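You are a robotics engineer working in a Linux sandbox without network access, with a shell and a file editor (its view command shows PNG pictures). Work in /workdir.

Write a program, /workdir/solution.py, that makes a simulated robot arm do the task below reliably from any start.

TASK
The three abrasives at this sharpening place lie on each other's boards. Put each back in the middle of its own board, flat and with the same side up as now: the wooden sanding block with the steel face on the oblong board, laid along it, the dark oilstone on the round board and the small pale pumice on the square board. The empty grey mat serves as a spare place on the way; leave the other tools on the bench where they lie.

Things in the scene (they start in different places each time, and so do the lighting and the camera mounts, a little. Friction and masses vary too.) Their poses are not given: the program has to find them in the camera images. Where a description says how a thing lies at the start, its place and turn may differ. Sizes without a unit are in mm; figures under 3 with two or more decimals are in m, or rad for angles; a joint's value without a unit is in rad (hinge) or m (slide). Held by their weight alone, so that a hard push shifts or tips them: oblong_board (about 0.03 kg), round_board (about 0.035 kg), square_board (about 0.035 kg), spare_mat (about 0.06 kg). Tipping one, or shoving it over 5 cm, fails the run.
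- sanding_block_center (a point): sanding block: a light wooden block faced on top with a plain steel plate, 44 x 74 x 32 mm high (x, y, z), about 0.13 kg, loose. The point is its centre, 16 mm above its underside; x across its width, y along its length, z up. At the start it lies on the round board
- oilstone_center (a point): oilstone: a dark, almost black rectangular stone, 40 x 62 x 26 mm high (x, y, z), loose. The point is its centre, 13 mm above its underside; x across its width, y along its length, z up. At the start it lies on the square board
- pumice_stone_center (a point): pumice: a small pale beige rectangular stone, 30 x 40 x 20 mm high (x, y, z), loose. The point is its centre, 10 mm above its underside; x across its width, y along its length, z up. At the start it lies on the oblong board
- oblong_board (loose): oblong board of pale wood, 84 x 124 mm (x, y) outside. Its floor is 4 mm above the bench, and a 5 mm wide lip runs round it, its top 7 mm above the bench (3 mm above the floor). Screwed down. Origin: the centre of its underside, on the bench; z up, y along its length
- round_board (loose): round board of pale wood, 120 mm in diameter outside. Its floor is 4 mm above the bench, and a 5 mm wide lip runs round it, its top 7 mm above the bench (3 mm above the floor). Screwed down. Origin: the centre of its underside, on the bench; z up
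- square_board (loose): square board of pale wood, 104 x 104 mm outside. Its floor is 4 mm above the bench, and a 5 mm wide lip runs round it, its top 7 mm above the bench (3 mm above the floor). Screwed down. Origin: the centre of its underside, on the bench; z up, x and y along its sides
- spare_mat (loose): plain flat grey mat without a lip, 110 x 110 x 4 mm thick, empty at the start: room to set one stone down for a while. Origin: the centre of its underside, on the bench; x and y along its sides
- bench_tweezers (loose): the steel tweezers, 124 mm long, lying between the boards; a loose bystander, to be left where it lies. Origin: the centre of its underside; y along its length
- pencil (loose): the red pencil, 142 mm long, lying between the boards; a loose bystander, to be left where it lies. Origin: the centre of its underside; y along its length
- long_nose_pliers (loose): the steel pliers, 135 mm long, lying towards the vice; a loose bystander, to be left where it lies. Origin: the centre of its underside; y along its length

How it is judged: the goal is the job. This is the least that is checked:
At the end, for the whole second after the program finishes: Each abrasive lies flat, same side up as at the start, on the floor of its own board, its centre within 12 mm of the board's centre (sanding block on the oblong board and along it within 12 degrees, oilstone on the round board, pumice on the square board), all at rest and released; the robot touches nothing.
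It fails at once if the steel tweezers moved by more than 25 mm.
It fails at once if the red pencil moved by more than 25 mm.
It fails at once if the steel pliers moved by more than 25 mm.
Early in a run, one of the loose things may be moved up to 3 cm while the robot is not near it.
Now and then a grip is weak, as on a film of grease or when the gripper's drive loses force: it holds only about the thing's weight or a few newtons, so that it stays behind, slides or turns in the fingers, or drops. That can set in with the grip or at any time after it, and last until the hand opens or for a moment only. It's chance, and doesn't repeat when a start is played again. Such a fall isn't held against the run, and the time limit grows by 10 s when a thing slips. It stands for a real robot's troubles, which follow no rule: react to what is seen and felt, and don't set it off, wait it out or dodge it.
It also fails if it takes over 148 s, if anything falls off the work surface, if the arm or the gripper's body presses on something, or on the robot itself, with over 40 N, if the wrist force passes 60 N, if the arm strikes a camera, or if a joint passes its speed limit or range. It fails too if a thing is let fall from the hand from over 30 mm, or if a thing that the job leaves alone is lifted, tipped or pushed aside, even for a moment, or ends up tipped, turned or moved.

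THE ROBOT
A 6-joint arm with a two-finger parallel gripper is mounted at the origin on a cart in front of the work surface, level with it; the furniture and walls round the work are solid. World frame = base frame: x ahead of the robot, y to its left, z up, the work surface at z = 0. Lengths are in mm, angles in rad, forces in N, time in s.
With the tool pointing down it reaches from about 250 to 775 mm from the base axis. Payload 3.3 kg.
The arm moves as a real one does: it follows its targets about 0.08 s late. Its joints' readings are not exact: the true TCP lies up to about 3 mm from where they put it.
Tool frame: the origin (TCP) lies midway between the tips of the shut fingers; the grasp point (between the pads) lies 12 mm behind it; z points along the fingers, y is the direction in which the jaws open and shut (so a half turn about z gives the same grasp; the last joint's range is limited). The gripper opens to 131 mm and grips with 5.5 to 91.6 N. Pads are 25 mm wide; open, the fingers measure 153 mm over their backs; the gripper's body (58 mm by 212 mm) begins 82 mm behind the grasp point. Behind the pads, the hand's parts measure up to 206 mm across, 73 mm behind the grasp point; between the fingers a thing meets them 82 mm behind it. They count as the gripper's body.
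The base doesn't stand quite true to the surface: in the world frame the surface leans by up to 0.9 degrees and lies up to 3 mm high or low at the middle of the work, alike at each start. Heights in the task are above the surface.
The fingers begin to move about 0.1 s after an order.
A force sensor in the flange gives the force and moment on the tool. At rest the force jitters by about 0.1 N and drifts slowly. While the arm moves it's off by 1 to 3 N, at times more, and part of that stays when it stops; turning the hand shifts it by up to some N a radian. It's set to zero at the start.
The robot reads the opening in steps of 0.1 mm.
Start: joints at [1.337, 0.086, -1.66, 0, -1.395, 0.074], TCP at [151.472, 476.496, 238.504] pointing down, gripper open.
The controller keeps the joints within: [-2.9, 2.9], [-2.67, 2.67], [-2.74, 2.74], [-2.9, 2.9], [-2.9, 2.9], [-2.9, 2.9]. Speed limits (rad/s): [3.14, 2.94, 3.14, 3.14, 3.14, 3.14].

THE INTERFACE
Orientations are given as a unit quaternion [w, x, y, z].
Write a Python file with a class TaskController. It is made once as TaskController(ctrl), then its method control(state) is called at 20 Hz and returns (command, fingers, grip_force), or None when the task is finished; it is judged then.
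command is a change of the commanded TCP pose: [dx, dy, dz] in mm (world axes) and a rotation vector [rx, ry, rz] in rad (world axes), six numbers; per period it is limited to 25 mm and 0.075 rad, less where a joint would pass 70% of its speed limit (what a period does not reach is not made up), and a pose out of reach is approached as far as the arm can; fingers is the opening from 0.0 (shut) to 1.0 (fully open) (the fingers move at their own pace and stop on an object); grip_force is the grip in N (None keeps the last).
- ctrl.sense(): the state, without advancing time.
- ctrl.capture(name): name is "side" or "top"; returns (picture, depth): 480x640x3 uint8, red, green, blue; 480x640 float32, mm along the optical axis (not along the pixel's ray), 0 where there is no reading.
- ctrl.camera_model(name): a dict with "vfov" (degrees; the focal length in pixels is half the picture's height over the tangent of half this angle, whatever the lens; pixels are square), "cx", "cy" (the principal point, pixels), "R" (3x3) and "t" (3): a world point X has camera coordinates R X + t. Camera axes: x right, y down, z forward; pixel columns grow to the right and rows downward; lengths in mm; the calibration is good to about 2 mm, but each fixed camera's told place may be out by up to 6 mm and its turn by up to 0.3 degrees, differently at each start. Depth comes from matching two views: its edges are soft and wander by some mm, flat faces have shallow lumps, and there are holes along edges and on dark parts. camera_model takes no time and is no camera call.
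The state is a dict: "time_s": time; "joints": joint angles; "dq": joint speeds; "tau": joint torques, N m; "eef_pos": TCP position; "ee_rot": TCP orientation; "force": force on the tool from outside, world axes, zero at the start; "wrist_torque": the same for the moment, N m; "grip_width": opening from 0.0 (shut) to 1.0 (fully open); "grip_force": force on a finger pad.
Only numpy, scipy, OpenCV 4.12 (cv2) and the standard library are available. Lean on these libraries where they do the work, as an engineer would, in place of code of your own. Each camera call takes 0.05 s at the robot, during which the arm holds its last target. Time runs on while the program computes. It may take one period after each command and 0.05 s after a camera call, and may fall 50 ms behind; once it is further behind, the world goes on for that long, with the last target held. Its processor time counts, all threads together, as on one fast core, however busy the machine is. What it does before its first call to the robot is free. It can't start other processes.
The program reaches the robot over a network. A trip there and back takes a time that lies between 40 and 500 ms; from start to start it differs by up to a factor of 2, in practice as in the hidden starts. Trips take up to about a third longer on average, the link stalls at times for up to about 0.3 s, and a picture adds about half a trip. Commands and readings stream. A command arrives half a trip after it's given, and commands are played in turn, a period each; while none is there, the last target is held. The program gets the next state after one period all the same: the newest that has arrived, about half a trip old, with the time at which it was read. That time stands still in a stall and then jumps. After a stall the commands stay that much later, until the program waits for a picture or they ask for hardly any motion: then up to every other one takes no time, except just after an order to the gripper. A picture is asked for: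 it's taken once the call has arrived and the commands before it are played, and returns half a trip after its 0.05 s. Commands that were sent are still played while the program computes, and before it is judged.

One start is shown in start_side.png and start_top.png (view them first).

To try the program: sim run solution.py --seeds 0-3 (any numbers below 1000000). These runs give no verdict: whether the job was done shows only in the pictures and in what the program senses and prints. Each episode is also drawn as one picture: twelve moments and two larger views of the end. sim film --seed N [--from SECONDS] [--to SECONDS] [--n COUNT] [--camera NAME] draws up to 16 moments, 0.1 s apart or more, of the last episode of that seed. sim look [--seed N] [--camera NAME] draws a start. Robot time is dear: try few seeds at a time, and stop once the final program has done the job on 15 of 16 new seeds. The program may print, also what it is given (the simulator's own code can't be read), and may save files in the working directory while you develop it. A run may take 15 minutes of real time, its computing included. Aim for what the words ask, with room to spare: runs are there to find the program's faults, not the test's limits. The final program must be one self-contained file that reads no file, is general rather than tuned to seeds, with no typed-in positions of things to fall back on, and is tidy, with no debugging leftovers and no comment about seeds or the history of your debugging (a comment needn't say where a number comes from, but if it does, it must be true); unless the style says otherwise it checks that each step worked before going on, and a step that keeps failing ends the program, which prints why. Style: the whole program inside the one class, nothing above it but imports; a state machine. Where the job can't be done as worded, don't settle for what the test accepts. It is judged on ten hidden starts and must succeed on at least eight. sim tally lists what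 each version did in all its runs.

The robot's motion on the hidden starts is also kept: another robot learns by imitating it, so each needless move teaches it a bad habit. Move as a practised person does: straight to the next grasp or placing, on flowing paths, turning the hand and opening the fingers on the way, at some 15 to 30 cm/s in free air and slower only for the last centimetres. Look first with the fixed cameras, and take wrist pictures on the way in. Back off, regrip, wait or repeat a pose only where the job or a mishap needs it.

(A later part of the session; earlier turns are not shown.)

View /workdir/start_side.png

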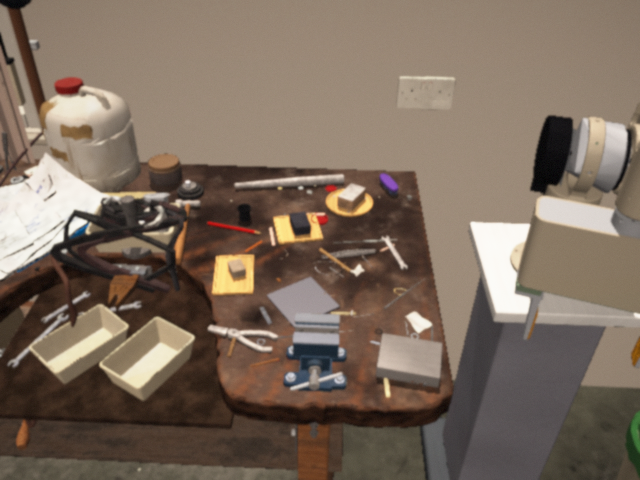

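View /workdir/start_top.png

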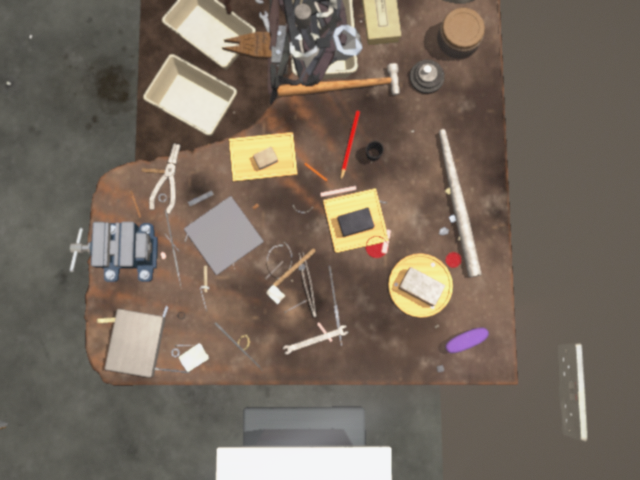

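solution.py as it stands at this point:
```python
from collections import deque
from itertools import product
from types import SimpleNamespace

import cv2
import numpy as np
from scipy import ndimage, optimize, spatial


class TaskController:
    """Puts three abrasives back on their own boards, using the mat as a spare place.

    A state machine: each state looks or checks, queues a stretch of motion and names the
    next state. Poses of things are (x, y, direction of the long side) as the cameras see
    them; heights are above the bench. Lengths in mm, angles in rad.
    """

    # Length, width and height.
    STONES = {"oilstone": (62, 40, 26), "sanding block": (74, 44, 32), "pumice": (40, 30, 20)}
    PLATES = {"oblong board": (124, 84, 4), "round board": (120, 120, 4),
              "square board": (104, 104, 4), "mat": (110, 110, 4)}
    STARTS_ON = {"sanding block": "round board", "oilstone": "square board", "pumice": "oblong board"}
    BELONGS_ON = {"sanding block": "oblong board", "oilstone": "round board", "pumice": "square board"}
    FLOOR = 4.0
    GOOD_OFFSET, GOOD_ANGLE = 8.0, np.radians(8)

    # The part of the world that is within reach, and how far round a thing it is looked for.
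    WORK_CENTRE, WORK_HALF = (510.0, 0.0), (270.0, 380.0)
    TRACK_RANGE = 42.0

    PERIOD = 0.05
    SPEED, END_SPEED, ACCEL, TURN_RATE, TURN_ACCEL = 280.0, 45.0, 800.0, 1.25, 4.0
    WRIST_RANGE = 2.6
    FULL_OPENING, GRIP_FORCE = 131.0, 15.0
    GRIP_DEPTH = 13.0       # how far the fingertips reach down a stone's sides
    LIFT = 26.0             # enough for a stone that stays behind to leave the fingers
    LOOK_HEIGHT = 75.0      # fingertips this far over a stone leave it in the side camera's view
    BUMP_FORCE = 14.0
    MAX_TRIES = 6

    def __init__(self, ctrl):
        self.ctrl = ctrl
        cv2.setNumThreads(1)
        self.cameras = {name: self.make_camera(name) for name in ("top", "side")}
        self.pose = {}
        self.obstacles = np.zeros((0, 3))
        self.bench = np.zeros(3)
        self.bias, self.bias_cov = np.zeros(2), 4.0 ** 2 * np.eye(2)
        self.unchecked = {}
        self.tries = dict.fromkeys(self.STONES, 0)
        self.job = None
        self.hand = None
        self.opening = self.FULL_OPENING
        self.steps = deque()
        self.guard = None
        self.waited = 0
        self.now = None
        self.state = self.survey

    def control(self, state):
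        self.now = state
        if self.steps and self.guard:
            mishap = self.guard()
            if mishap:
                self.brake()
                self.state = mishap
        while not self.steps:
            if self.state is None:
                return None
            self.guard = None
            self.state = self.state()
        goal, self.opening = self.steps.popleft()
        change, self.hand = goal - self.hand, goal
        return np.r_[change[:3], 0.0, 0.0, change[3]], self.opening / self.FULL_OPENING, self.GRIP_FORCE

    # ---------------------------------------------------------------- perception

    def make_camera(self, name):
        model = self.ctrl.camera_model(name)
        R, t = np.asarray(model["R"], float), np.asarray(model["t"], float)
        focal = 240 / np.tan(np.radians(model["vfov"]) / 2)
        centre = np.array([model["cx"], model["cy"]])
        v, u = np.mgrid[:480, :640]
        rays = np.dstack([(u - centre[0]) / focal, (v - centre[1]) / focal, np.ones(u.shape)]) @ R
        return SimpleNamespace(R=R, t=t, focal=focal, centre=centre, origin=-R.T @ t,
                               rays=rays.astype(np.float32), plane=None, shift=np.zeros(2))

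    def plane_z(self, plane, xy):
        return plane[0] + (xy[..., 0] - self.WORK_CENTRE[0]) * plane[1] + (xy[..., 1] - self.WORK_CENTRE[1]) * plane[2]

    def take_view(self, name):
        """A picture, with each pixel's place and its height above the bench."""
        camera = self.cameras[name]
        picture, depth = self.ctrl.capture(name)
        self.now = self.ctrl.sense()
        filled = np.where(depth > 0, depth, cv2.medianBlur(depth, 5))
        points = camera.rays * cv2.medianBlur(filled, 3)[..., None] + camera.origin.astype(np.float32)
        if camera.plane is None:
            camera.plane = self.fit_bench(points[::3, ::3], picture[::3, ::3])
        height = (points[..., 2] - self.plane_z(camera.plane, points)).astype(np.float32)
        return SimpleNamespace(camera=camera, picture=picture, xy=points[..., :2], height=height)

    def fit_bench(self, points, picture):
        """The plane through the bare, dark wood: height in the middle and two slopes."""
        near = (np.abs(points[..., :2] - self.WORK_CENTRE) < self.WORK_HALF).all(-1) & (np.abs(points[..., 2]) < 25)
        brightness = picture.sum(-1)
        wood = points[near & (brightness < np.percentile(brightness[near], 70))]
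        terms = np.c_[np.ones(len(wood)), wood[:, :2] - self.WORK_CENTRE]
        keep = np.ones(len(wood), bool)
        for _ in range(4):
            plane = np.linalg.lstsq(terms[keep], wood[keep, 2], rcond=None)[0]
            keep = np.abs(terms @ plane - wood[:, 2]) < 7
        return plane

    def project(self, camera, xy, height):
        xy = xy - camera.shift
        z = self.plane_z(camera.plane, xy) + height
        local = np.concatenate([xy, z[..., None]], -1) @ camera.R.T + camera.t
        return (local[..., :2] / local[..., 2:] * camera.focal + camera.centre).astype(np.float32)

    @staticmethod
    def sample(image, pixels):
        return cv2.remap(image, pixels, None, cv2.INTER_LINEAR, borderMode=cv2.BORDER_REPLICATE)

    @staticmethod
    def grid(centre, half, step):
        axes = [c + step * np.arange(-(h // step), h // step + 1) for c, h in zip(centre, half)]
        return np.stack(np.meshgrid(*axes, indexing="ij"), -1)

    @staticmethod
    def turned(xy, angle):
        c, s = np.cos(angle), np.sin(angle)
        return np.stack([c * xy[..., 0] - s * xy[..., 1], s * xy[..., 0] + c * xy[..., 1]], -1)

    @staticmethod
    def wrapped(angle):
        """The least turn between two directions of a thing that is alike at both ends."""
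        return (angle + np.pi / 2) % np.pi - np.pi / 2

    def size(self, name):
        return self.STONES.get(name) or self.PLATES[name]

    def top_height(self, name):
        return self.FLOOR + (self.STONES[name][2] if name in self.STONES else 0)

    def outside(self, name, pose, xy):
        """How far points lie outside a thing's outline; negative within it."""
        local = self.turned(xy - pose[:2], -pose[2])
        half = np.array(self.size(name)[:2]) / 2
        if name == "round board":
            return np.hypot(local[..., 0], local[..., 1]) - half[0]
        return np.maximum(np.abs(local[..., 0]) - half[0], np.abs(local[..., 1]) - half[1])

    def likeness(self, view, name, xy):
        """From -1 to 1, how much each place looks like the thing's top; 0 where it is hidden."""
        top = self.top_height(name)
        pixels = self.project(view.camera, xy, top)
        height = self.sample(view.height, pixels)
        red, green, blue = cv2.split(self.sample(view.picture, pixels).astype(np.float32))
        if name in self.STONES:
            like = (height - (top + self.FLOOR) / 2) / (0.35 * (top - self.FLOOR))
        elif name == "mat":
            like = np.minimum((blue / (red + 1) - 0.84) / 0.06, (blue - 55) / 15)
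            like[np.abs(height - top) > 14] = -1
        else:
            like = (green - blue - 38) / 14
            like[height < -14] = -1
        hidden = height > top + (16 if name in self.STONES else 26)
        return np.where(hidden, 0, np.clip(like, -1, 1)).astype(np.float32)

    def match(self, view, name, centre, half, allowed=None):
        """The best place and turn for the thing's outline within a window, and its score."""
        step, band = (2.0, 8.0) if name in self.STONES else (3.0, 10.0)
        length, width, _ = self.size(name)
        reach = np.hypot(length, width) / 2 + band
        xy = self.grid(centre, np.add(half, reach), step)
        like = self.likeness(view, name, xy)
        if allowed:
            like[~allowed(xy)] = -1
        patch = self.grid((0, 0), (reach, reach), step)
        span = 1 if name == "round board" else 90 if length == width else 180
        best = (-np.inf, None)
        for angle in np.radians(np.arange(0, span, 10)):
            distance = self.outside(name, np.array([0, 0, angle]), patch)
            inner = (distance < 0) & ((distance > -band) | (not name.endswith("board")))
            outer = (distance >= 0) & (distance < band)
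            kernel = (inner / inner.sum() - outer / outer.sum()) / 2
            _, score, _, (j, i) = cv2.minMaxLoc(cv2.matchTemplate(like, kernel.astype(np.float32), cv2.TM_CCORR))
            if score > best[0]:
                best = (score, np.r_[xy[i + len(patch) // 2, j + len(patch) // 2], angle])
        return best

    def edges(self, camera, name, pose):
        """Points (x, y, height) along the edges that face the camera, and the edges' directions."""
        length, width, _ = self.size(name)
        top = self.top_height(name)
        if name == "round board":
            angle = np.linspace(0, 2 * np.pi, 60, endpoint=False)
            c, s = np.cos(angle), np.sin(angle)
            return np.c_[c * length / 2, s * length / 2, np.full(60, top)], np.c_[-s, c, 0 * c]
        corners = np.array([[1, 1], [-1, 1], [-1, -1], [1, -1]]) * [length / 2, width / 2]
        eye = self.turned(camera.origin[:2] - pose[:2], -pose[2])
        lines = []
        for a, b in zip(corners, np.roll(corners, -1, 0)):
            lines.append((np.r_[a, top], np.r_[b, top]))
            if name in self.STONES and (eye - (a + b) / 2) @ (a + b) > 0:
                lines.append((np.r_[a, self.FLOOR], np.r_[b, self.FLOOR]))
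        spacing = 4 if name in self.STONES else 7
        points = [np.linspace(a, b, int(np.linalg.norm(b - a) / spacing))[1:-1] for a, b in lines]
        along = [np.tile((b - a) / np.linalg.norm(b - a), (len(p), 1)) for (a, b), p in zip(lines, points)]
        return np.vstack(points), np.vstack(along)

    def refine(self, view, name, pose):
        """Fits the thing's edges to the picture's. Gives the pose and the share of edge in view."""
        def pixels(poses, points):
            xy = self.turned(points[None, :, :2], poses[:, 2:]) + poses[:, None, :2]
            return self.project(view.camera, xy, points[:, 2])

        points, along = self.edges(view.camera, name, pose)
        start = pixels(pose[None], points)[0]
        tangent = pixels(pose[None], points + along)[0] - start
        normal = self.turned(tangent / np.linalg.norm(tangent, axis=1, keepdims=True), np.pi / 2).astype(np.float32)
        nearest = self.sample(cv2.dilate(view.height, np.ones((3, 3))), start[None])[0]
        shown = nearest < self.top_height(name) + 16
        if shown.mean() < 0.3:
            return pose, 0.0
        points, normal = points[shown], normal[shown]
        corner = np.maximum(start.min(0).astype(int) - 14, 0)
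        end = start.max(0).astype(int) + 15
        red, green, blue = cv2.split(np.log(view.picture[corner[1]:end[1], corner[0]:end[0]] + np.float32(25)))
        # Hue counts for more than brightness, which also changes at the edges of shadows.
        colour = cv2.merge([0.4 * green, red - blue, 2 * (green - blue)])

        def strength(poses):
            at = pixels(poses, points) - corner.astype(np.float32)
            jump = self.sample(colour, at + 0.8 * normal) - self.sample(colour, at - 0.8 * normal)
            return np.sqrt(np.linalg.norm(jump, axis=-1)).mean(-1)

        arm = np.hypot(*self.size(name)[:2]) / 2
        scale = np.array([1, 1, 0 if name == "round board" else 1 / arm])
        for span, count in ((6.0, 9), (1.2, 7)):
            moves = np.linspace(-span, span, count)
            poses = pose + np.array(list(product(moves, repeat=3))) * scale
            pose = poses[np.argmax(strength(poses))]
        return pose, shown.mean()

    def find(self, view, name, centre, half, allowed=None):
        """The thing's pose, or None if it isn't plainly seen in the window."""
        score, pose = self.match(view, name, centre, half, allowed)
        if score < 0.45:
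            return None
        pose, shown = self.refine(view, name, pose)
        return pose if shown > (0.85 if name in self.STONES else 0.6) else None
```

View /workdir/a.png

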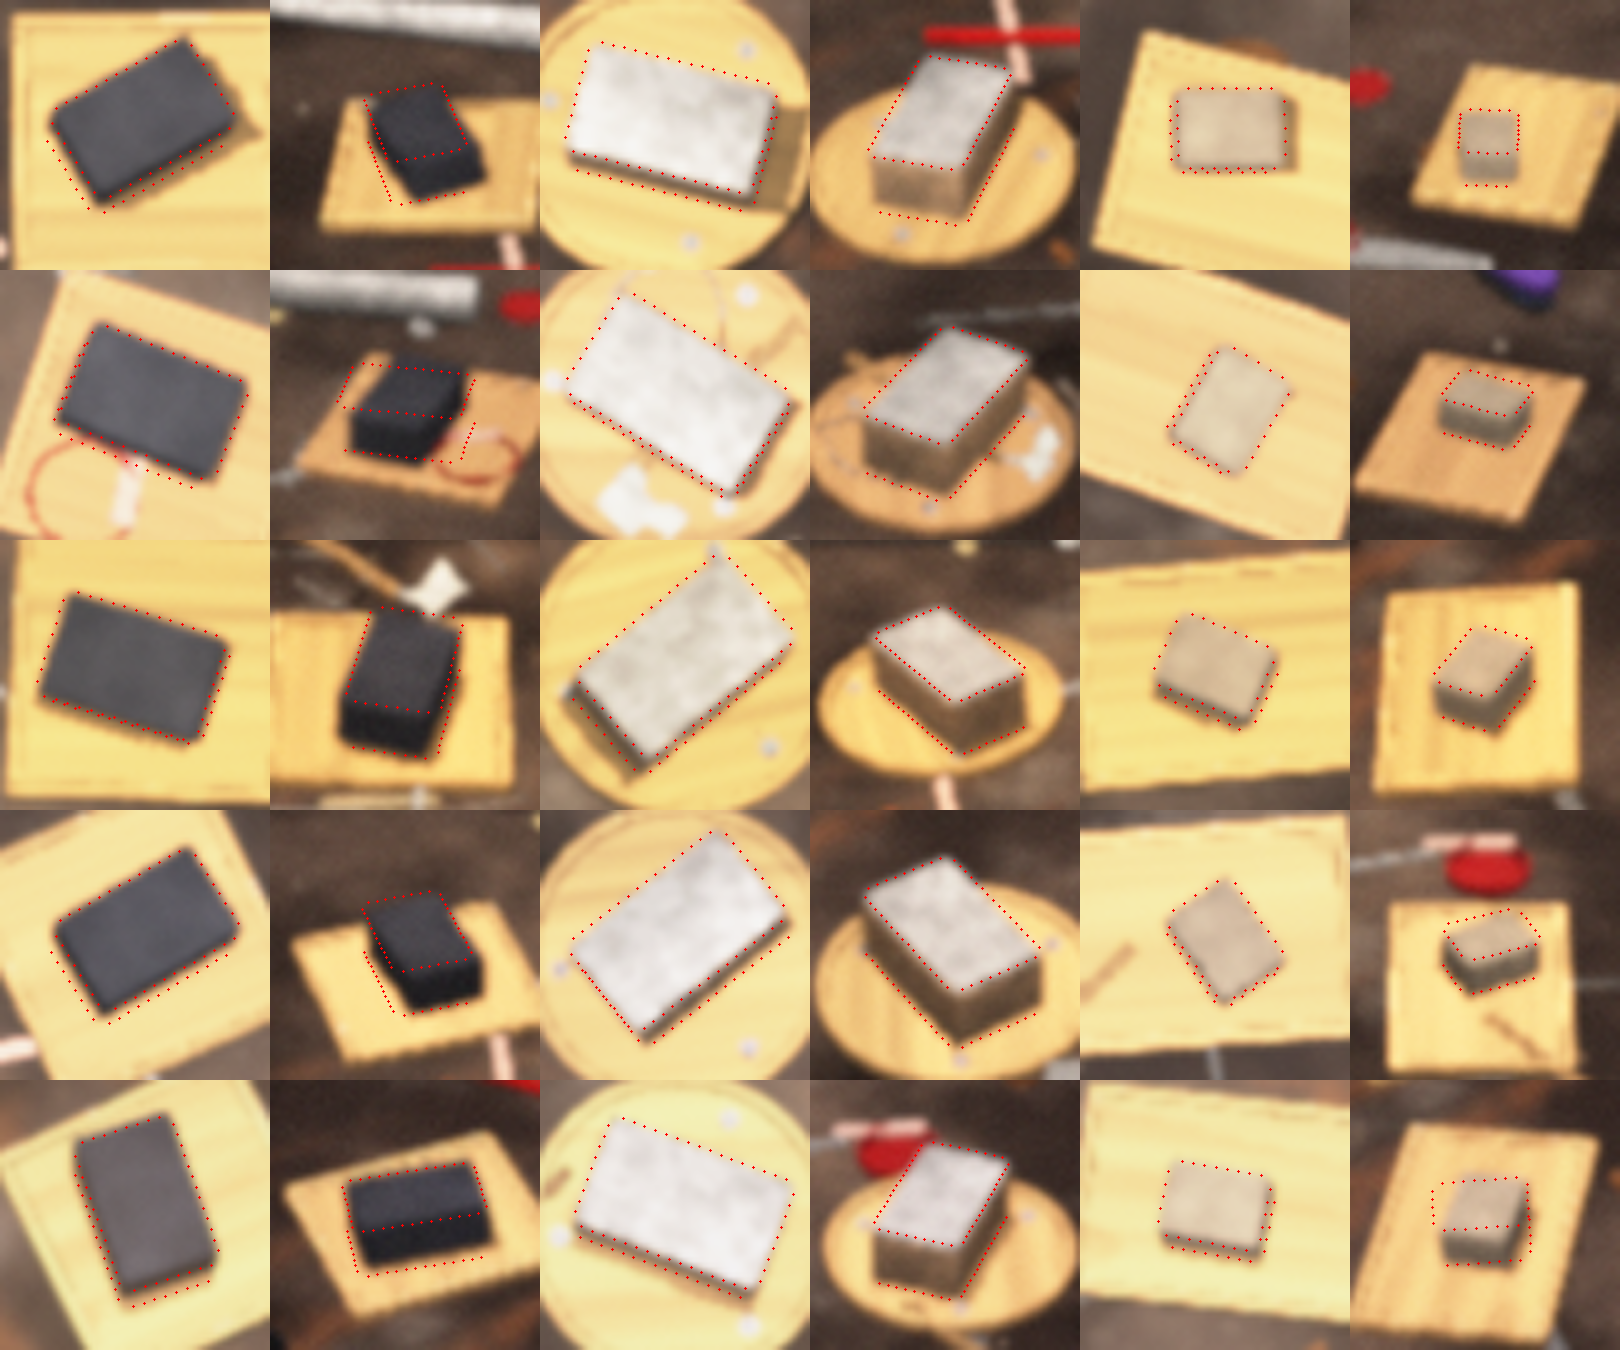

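```bash
cd /workdir; python3 - <<'E'
s=open('solution.py').read()
i=s.index('    def likeness(')
s=s[:i]+'''    def likeness(self, view, name, window):
        """From -1 to 1, how much each pixel looks like the thing; 0 where it is hidden."""
        top = self.top_height(name)
        height = view.height[window]
        red, green, blue = cv2.split(view.picture[window].astype(np.float32))
        if name in self.STONES:
            like = (height - (top + self.FLOOR) / 2) / (0.35 * (top - self.FLOOR))
        elif name == "mat":
            like = np.minimum((blue / (red + 1) - 0.84) / 0.06, (blue - 55) / 15)
        else:
            like = (green - blue - 38) / 14
        like[height < -14] = -1
        return np.where(height > top + 14, 0, np.clip(like, -1, 1)).astype(np.float32)

    def rim(self, name):
        """The corners of a thing's outline, in its own frame."""
        length, width, _ = self.size(name)
        if name == "round board":
            angle = np.linspace(0, 2 * np.pi, 24, endpoint=False)
            return np.c_[np.cos(angle), np.sin(angle)] * length / 2
        return np.array([[1, 1], [-1, 1], [-1, -1], [1, -1]]) * [length / 2, width / 2]

    def match(self, view, name, centre, half):
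        """The place and turn within a window at which the thing's silhouette fits best, and its score."""
        camera, top = view.camera, self.top_height(name)
        low = (top + self.FLOOR) / 2 if name in self.STONES else 0.0
        length, width, _ = self.size(name)
        centre = np.asarray(centre, float)
        anchor = self.project(camera, centre, top)
        band = 4
        margin = int(np.hypot(length, width) / 2 * camera.focal / np.linalg.norm(camera.origin - np.r_[centre, 0])) + band + 5
        limits = self.project(camera, centre + np.array([[1, 1], [-1, 1], [-1, -1], [1, -1]]) * half, top)
        first = np.clip(limits.min(0).astype(int) - margin, 0, [639 - 2 * margin, 479 - 2 * margin])
        last = np.maximum(limits.max(0).astype(int) + margin, first + 2 * margin) + 1
        like = self.likeness(view, name, np.s_[first[1]:last[1], first[0]:last[0]])
        span = 1 if name == "round board" else 90 if length == width else 180
        best = (-np.inf, None, None)
        for angle in np.radians(np.arange(0, span, 10)):
            xy = centre + self.turned(self.rim(name), angle)
            corners = np.vstack([self.project(camera, xy, h) for h in (low, top)]) - anchor + margin
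            inner = np.zeros((2 * margin + 1,) * 2, np.uint8)
            cv2.fillConvexPoly(inner, cv2.convexHull(np.int32(corners * 16)), 1, shift=4)
            outer = cv2.dilate(inner, np.ones((3, 3)), iterations=band) - inner
            kernel = np.float32(inner / inner.sum() - outer / outer.sum()) / 2
            _, score, _, pixel = cv2.minMaxLoc(cv2.matchTemplate(like, kernel, cv2.TM_CCORR))
            if score > best[0]:
                best = (score, first + pixel + margin, angle)
        score, (u, v), angle = best
        ray = camera.rays[v, u]
        xy = centre
        for _ in range(2):
            xy = camera.origin[:2] + ray[:2] * (self.plane_z(camera.plane, xy) + top - camera.origin[2]) / ray[2]
        return score, np.r_[xy + camera.shift, angle]

    def edges(self, camera, name, pose):
        """Points (x, y, height) along the edges that the camera sees, and the edges' directions."""
        stone = name in self.STONES
        low, top = (self.FLOOR, self.top_height(name)) if stone else (0.0, self.size(name)[2])
        corners = self.rim(name)
        ends = np.roll(corners, -1, 0)
        middles = (corners + ends) / 2
        eye = self.turned(camera.origin[:2] - pose[:2], -pose[2])
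        facing = ((eye - middles) * middles).sum(1) > 0
        lines = []
        for i, (a, b) in enumerate(zip(corners, ends)):
            if stone or not facing[i]:
                lines.append((np.r_[a, top], np.r_[b, top]))
            if facing[i]:
                lines.append((np.r_[a, low], np.r_[b, low]))
            if stone and facing[i] != facing[i - 1] and np.linalg.norm(eye) > camera.origin[2] / 2:
                lines.append((np.r_[a, low], np.r_[a, top]))
        points, along = [], []
        for a, b in lines:
            length = np.linalg.norm(b - a)
            count = round(length / (5 if stone else 8))
            points += [a + (b - a) * (k + 0.5) / count for k in range(count)]
            along += [(b - a) / length] * count
        return np.array(points), np.array(along)

    def refine(self, view, name, pose):
        """Fits the thing's edges to the picture's. Gives the pose and the share of edge in view."""
        def pixels(poses, points):
            xy = self.turned(points[None, :, :2], poses[:, 2:]) + poses[:, None, :2]
            return self.project(view.camera, xy, points[:, 2])

        arm = np.hypot(*self.size(name)[:2]) / 2
        for span, count, gap in ((6.0, 7, 1.6), (2.0, 7, 1.1), (0.6, 3, 1.1)):
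            points, along = self.edges(view.camera, name, pose)
            start = pixels(pose[None], points)[0]
            tangent = pixels(pose[None], points + along)[0] - start
            stretch = np.linalg.norm(tangent, axis=1)
            normal = np.float32(self.turned(tangent / stretch[:, None], np.pi / 2))
            shown = self.sample(view.nearest, start[None])[0] < self.top_height(name) + 16
            if shown.mean() < 0.3:
                break
            moves = np.linspace(-span, span, count)
            turns = [0] if name == "round board" else moves / arm
            poses = pose + np.array(list(product(moves, moves, turns)))
            at = pixels(poses, points[shown])
            jump = self.sample(view.colour, at + gap * normal[shown]) - self.sample(view.colour, at - gap * normal[shown])
            strength = np.linalg.norm(jump, axis=-1) ** POW @ stretch[shown]
            pose = poses[np.argmax(strength)]
        return pose, shown.mean()
'''
s=s.replace('''        return SimpleNamespace(camera=camera, picture=picture, xy=points[..., :2], height=height)''','''        red, green, blue = cv2.split(picture.astype(np.float32))
        # Hue counts for more than brightness, which also changes at the edges of shadows.
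        colour = cv2.merge([WB * green, red - blue, 2 * (green - blue)])
        return SimpleNamespace(camera=camera, picture=picture, colour=colour, xy=points[..., :2],
                               height=height, nearest=cv2.dilate(height, np.ones((3, 3))))''')
s=s.replace('board": (124, 84, 4)','board": (124, 84, 7)').replace('(120, 120, 4)','(120, 120, 7)').replace('(104, 104, 4)','(104, 104, 7)')
s=s.replace('\n\nclass Task','\nPOW=.7;WB=.6\n\nclass Task')
open('solution.py','w').write(s)
s=open('t1.py').read()
i=s.index('tiles=[]')
open('t2.py','w').write(s[:i]+'''
import solution,sys
def ev(draw=False):
  E={};tiles=[]
  for m,F in S:
    c=C(m,F[0]);t=T(c);v=t.take_view('top');P={};row=[]
    for n in T.PLATES:
        _,p=t.match(v,n,T.WORK_CENTRE,T.WORK_HALF);_,p=t.match(v,n,p[:2],(20,20));P[n]=t.refine(v,n,p)[0]
    for n in T.STONES:
        _,p=t.match(v,n,P[T.STARTS_ON[n]][:2],(42,42));P[n]=t.refine(v,n,p)[0]
    vs=[t.take_view('side')];c.f=F[1];vs+=[t.take_view('side')]
    for k,w in enumerate(vs):
        D={};D0={}
        for n in P:
            s,p0=t.match(w,n,P[n][:2],(42,42));p,sh=t.refine(w,n,p0)
            if sh<(.85 if n in T.STONES else .6) or s<.4: continue
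            def df(p):
                e=p-P[n];e[2]=np.degrees(t.wrapped(e[2]) if n in T.STONES else t.wrapped(e[2]*2)/2);return e
            D[n]=df(p);D0[n]=df(p0)
            if n in T.STONES and k==0:
                pts,_=t.edges(w.camera,n,p);px=t.project(w.camera,t.turned(pts[:,:2],p[2])+p[:2],pts[:,2]);c0=px.mean(0).astype(int)-27
                im=cv2.resize(w.picture[c0[1]:c0[1]+54,c0[0]:c0[0]+54,::-1],None,fx=5,fy=5,interpolation=cv2.INTER_CUBIC)
                for q in px: cv2.circle(im,tuple(int(x) for x in np.round((q-c0+.5)*5-.5)),1,(0,0,255),-1)
                tiles.append(im)
        if k==0: sh0=np.r_[np.mean([D[n][:2] for n in T.PLATES if n in D],0),0]
        for n in D: E.setdefault(n,[]).append(np.r_[D[n]-sh0,D0[n]-sh0])
  for n in E: e=np.array(E[n]);print('%14s'%n,len(e),'mean',e.mean(0),'sd',e.std(0),'max',abs(e).max(0))
  if draw: cv2.imwrite('a.png',np.vstack([np.hstack(tiles[i:i+6]) for i in range(0,30,6)]))
for solution.POW,solution.WB in((.5,.6),(1,.6),(.7,1.2),(.7,.6)): print(solution.POW,solution.WB);ev(True)
''')
E
python3 t2.py
```

View /workdir/a.png

```text
0.5 0.6
  oblong board 28 mean [-0.   0.3 -0.  -0.5 -1.7 -0.9] sd [0.8 0.7 0.5 1.  1.6 2.6] max [1.6 1.7 1.  2.  6.  5.1]
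   round board 24 mean [-0.1 -1.   0.  -0.  -1.7  0. ] sd [0.9 0.8 0.  1.3 1.2 0. ] max [1.8 2.9 0.  3.1 4.9 0. ]
  square board 27 mean [ 0.3 -0.3  0.2  0.1 -1.1  0.3] sd [0.8 0.9 0.5 0.7 1.7 2.3] max [2.1 1.5 1.  1.4 3.7 4.7]
           mat 27 mean [-0.3  1.3  0.2 -0.9  1.7 -0.3] sd [0.7 1.  0.5 1.  1.5 2.9] max [1.8 2.8 0.9 2.7 5.4 5.6]
      oilstone 26 mean [ 1.5 -0.6  0.4  1.3  2.7 -1.4] sd [1.2 1.3 3.  1.5 3.1 6.3] max [ 3.6  3.8  4.8  4.2  9.2 11. ]
 sanding block 24 mean [0.2 1.9 0.4 0.3 3.2 1. ] sd [1.  1.1 1.8 1.7 3.1 4.1] max [ 1.7  3.6  3.9  5.1 10.7 10. ]
        pumice 28 mean [ 0.7  0.8 -1.2  1.2  0.7 -0.8] sd [1.  1.3 2.1 2.3 2.5 6.1] max [ 2.1  3.2  5.4  6.3  5.5 12.4]
1 0.6
  oblong board 28 mean [-0.   0.3  0.  -0.5 -1.7 -0.9] sd [0.8 0.7 0.5 1.  1.6 2.6] max [1.7 1.4 1.  2.  6.  5.1]
   round board 24 mean [-0.1 -1.   0.  -0.  -1.7  0. ] sd [1.  0.7 0.  1.3 1.2 0. ] max [1.9 2.5 0.  3.3 4.9 0. ]
  square board 27 mean [ 0.4 -0.2  0.3  0.2 -1.1  0.3] sd [0.8 0.9 0.5 0.7 1.7 2.3] max [2.6 1.5 1.  1.6 3.9 4.7]
           mat 27 mean [-0.4  1.1  0.2 -0.8  1.6 -0.3] sd [0.8 1.  0.6 1.  1.4 2.9] max [2.5 2.8 1.4 2.7 5.4 5.6]
      oilstone 26 mean [ 1.8 -1.4  0.6  1.5  2.6 -1.3] sd [1.3 1.9 3.5 1.5 3.1 6.2] max [ 3.5  4.6  6.6  4.2  9.1 11. ]
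 sanding block 24 mean [0.2 1.5 0.4 0.4 3.2 1. ] sd [0.9 1.2 2.2 1.7 3.1 4.2] max [ 2.   3.3  4.7  5.1 10.9 10. ]
        pumice 28 mean [ 0.7  0.3 -1.2  1.2  0.7 -0.8] sd [1.  1.6 2.6 2.3 2.5 6. ] max [ 2.2  4.1  6.8  6.4  5.5 12.4]
0.7 1.2
  oblong board 28 mean [-0.1  0.4  0.  -0.6 -1.3 -0.9] sd [0.7 0.9 0.5 1.  1.7 2.6] max [1.6 1.8 1.  1.8 5.8 5.1]
   round board 24 mean [-0.1 -0.9  0.   0.  -1.3  0. ] sd [0.9 0.8 0.  1.3 1.1 0. ] max [1.8 3.6 0.  3.1 4.5 0. ]
  square board 27 mean [ 0.2 -0.3  0.2  0.1 -0.8  0.3] sd [0.7 0.9 0.5 0.7 1.7 2.3] max [1.5 1.8 1.  1.4 3.7 4.7]
           mat 27 mean [-0.2  1.4  0.2 -0.8  2.  -0.3] sd [0.7 1.1 0.6 1.  1.4 3. ] max [1.4 3.9 2.4 2.6 5.7 5.6]
      oilstone 27 mean [ 1.5 -0.2  0.7  1.4  2.8 -1.5] sd [1.3 1.3 2.9 1.4 3.2 6.2] max [ 3.7  3.1  5.1  4.2  9.8 11. ]
 sanding block 24 mean [0.1 2.4 0.4 0.4 3.4 1.1] sd [0.9 1.1 2.  1.7 3.1 4.3] max [ 1.7  3.7  4.6  5.1 10.9 10.8]
        pumice 28 mean [ 0.9  1.3 -1.2  1.4  1.1 -1. ] sd [1.  1.5 2.1 2.2 2.6 6.3] max [ 2.8  3.5  5.4  5.8  6.  12.4]
0.7 0.6
  oblong board 28 mean [-0.   0.3  0.  -0.5 -1.7 -0.9] sd [0.7 0.7 0.5 1.  1.6 2.6] max [1.6 1.7 1.  2.  6.  5.1]
   round board 24 mean [-0.1 -0.9  0.  -0.  -1.6  0. ] sd [0.9 0.7 0.  1.3 1.2 0. ] max [1.8 2.5 0.  3.1 4.9 0. ]
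  square board 27 mean [ 0.3 -0.3  0.2  0.1 -1.2  0.3] sd [0.7 0.9 0.5 0.7 1.7 2.3] max [2.1 1.5 1.  1.4 3.9 4.7]
           mat 27 mean [-0.4  1.2  0.2 -0.9  1.6 -0.3] sd [0.6 1.  0.5 1.  1.4 2.9] max [1.4 2.8 1.  2.7 5.4 5.6]
      oilstone 26 mean [ 1.6 -0.9  0.2  1.3  2.7 -1.5] sd [1.3 1.7 3.1 1.4 3.1 6.3] max [ 3.6  3.9  4.8  4.2  9.1 11. ]
 sanding block 24 mean [0.2 1.7 0.5 0.3 3.1 1. ] sd [0.9 1.1 2.  1.7 3.1 4.2] max [ 1.7  3.3  4.7  5.1 10.7 10. ]
        pumice 28 mean [ 0.7  0.6 -1.   1.2  0.6 -0.8] sd [1.  1.4 2.4 2.3 2.5 6.2] max [ 2.1  3.   5.4  6.3  5.5 12.4]
```

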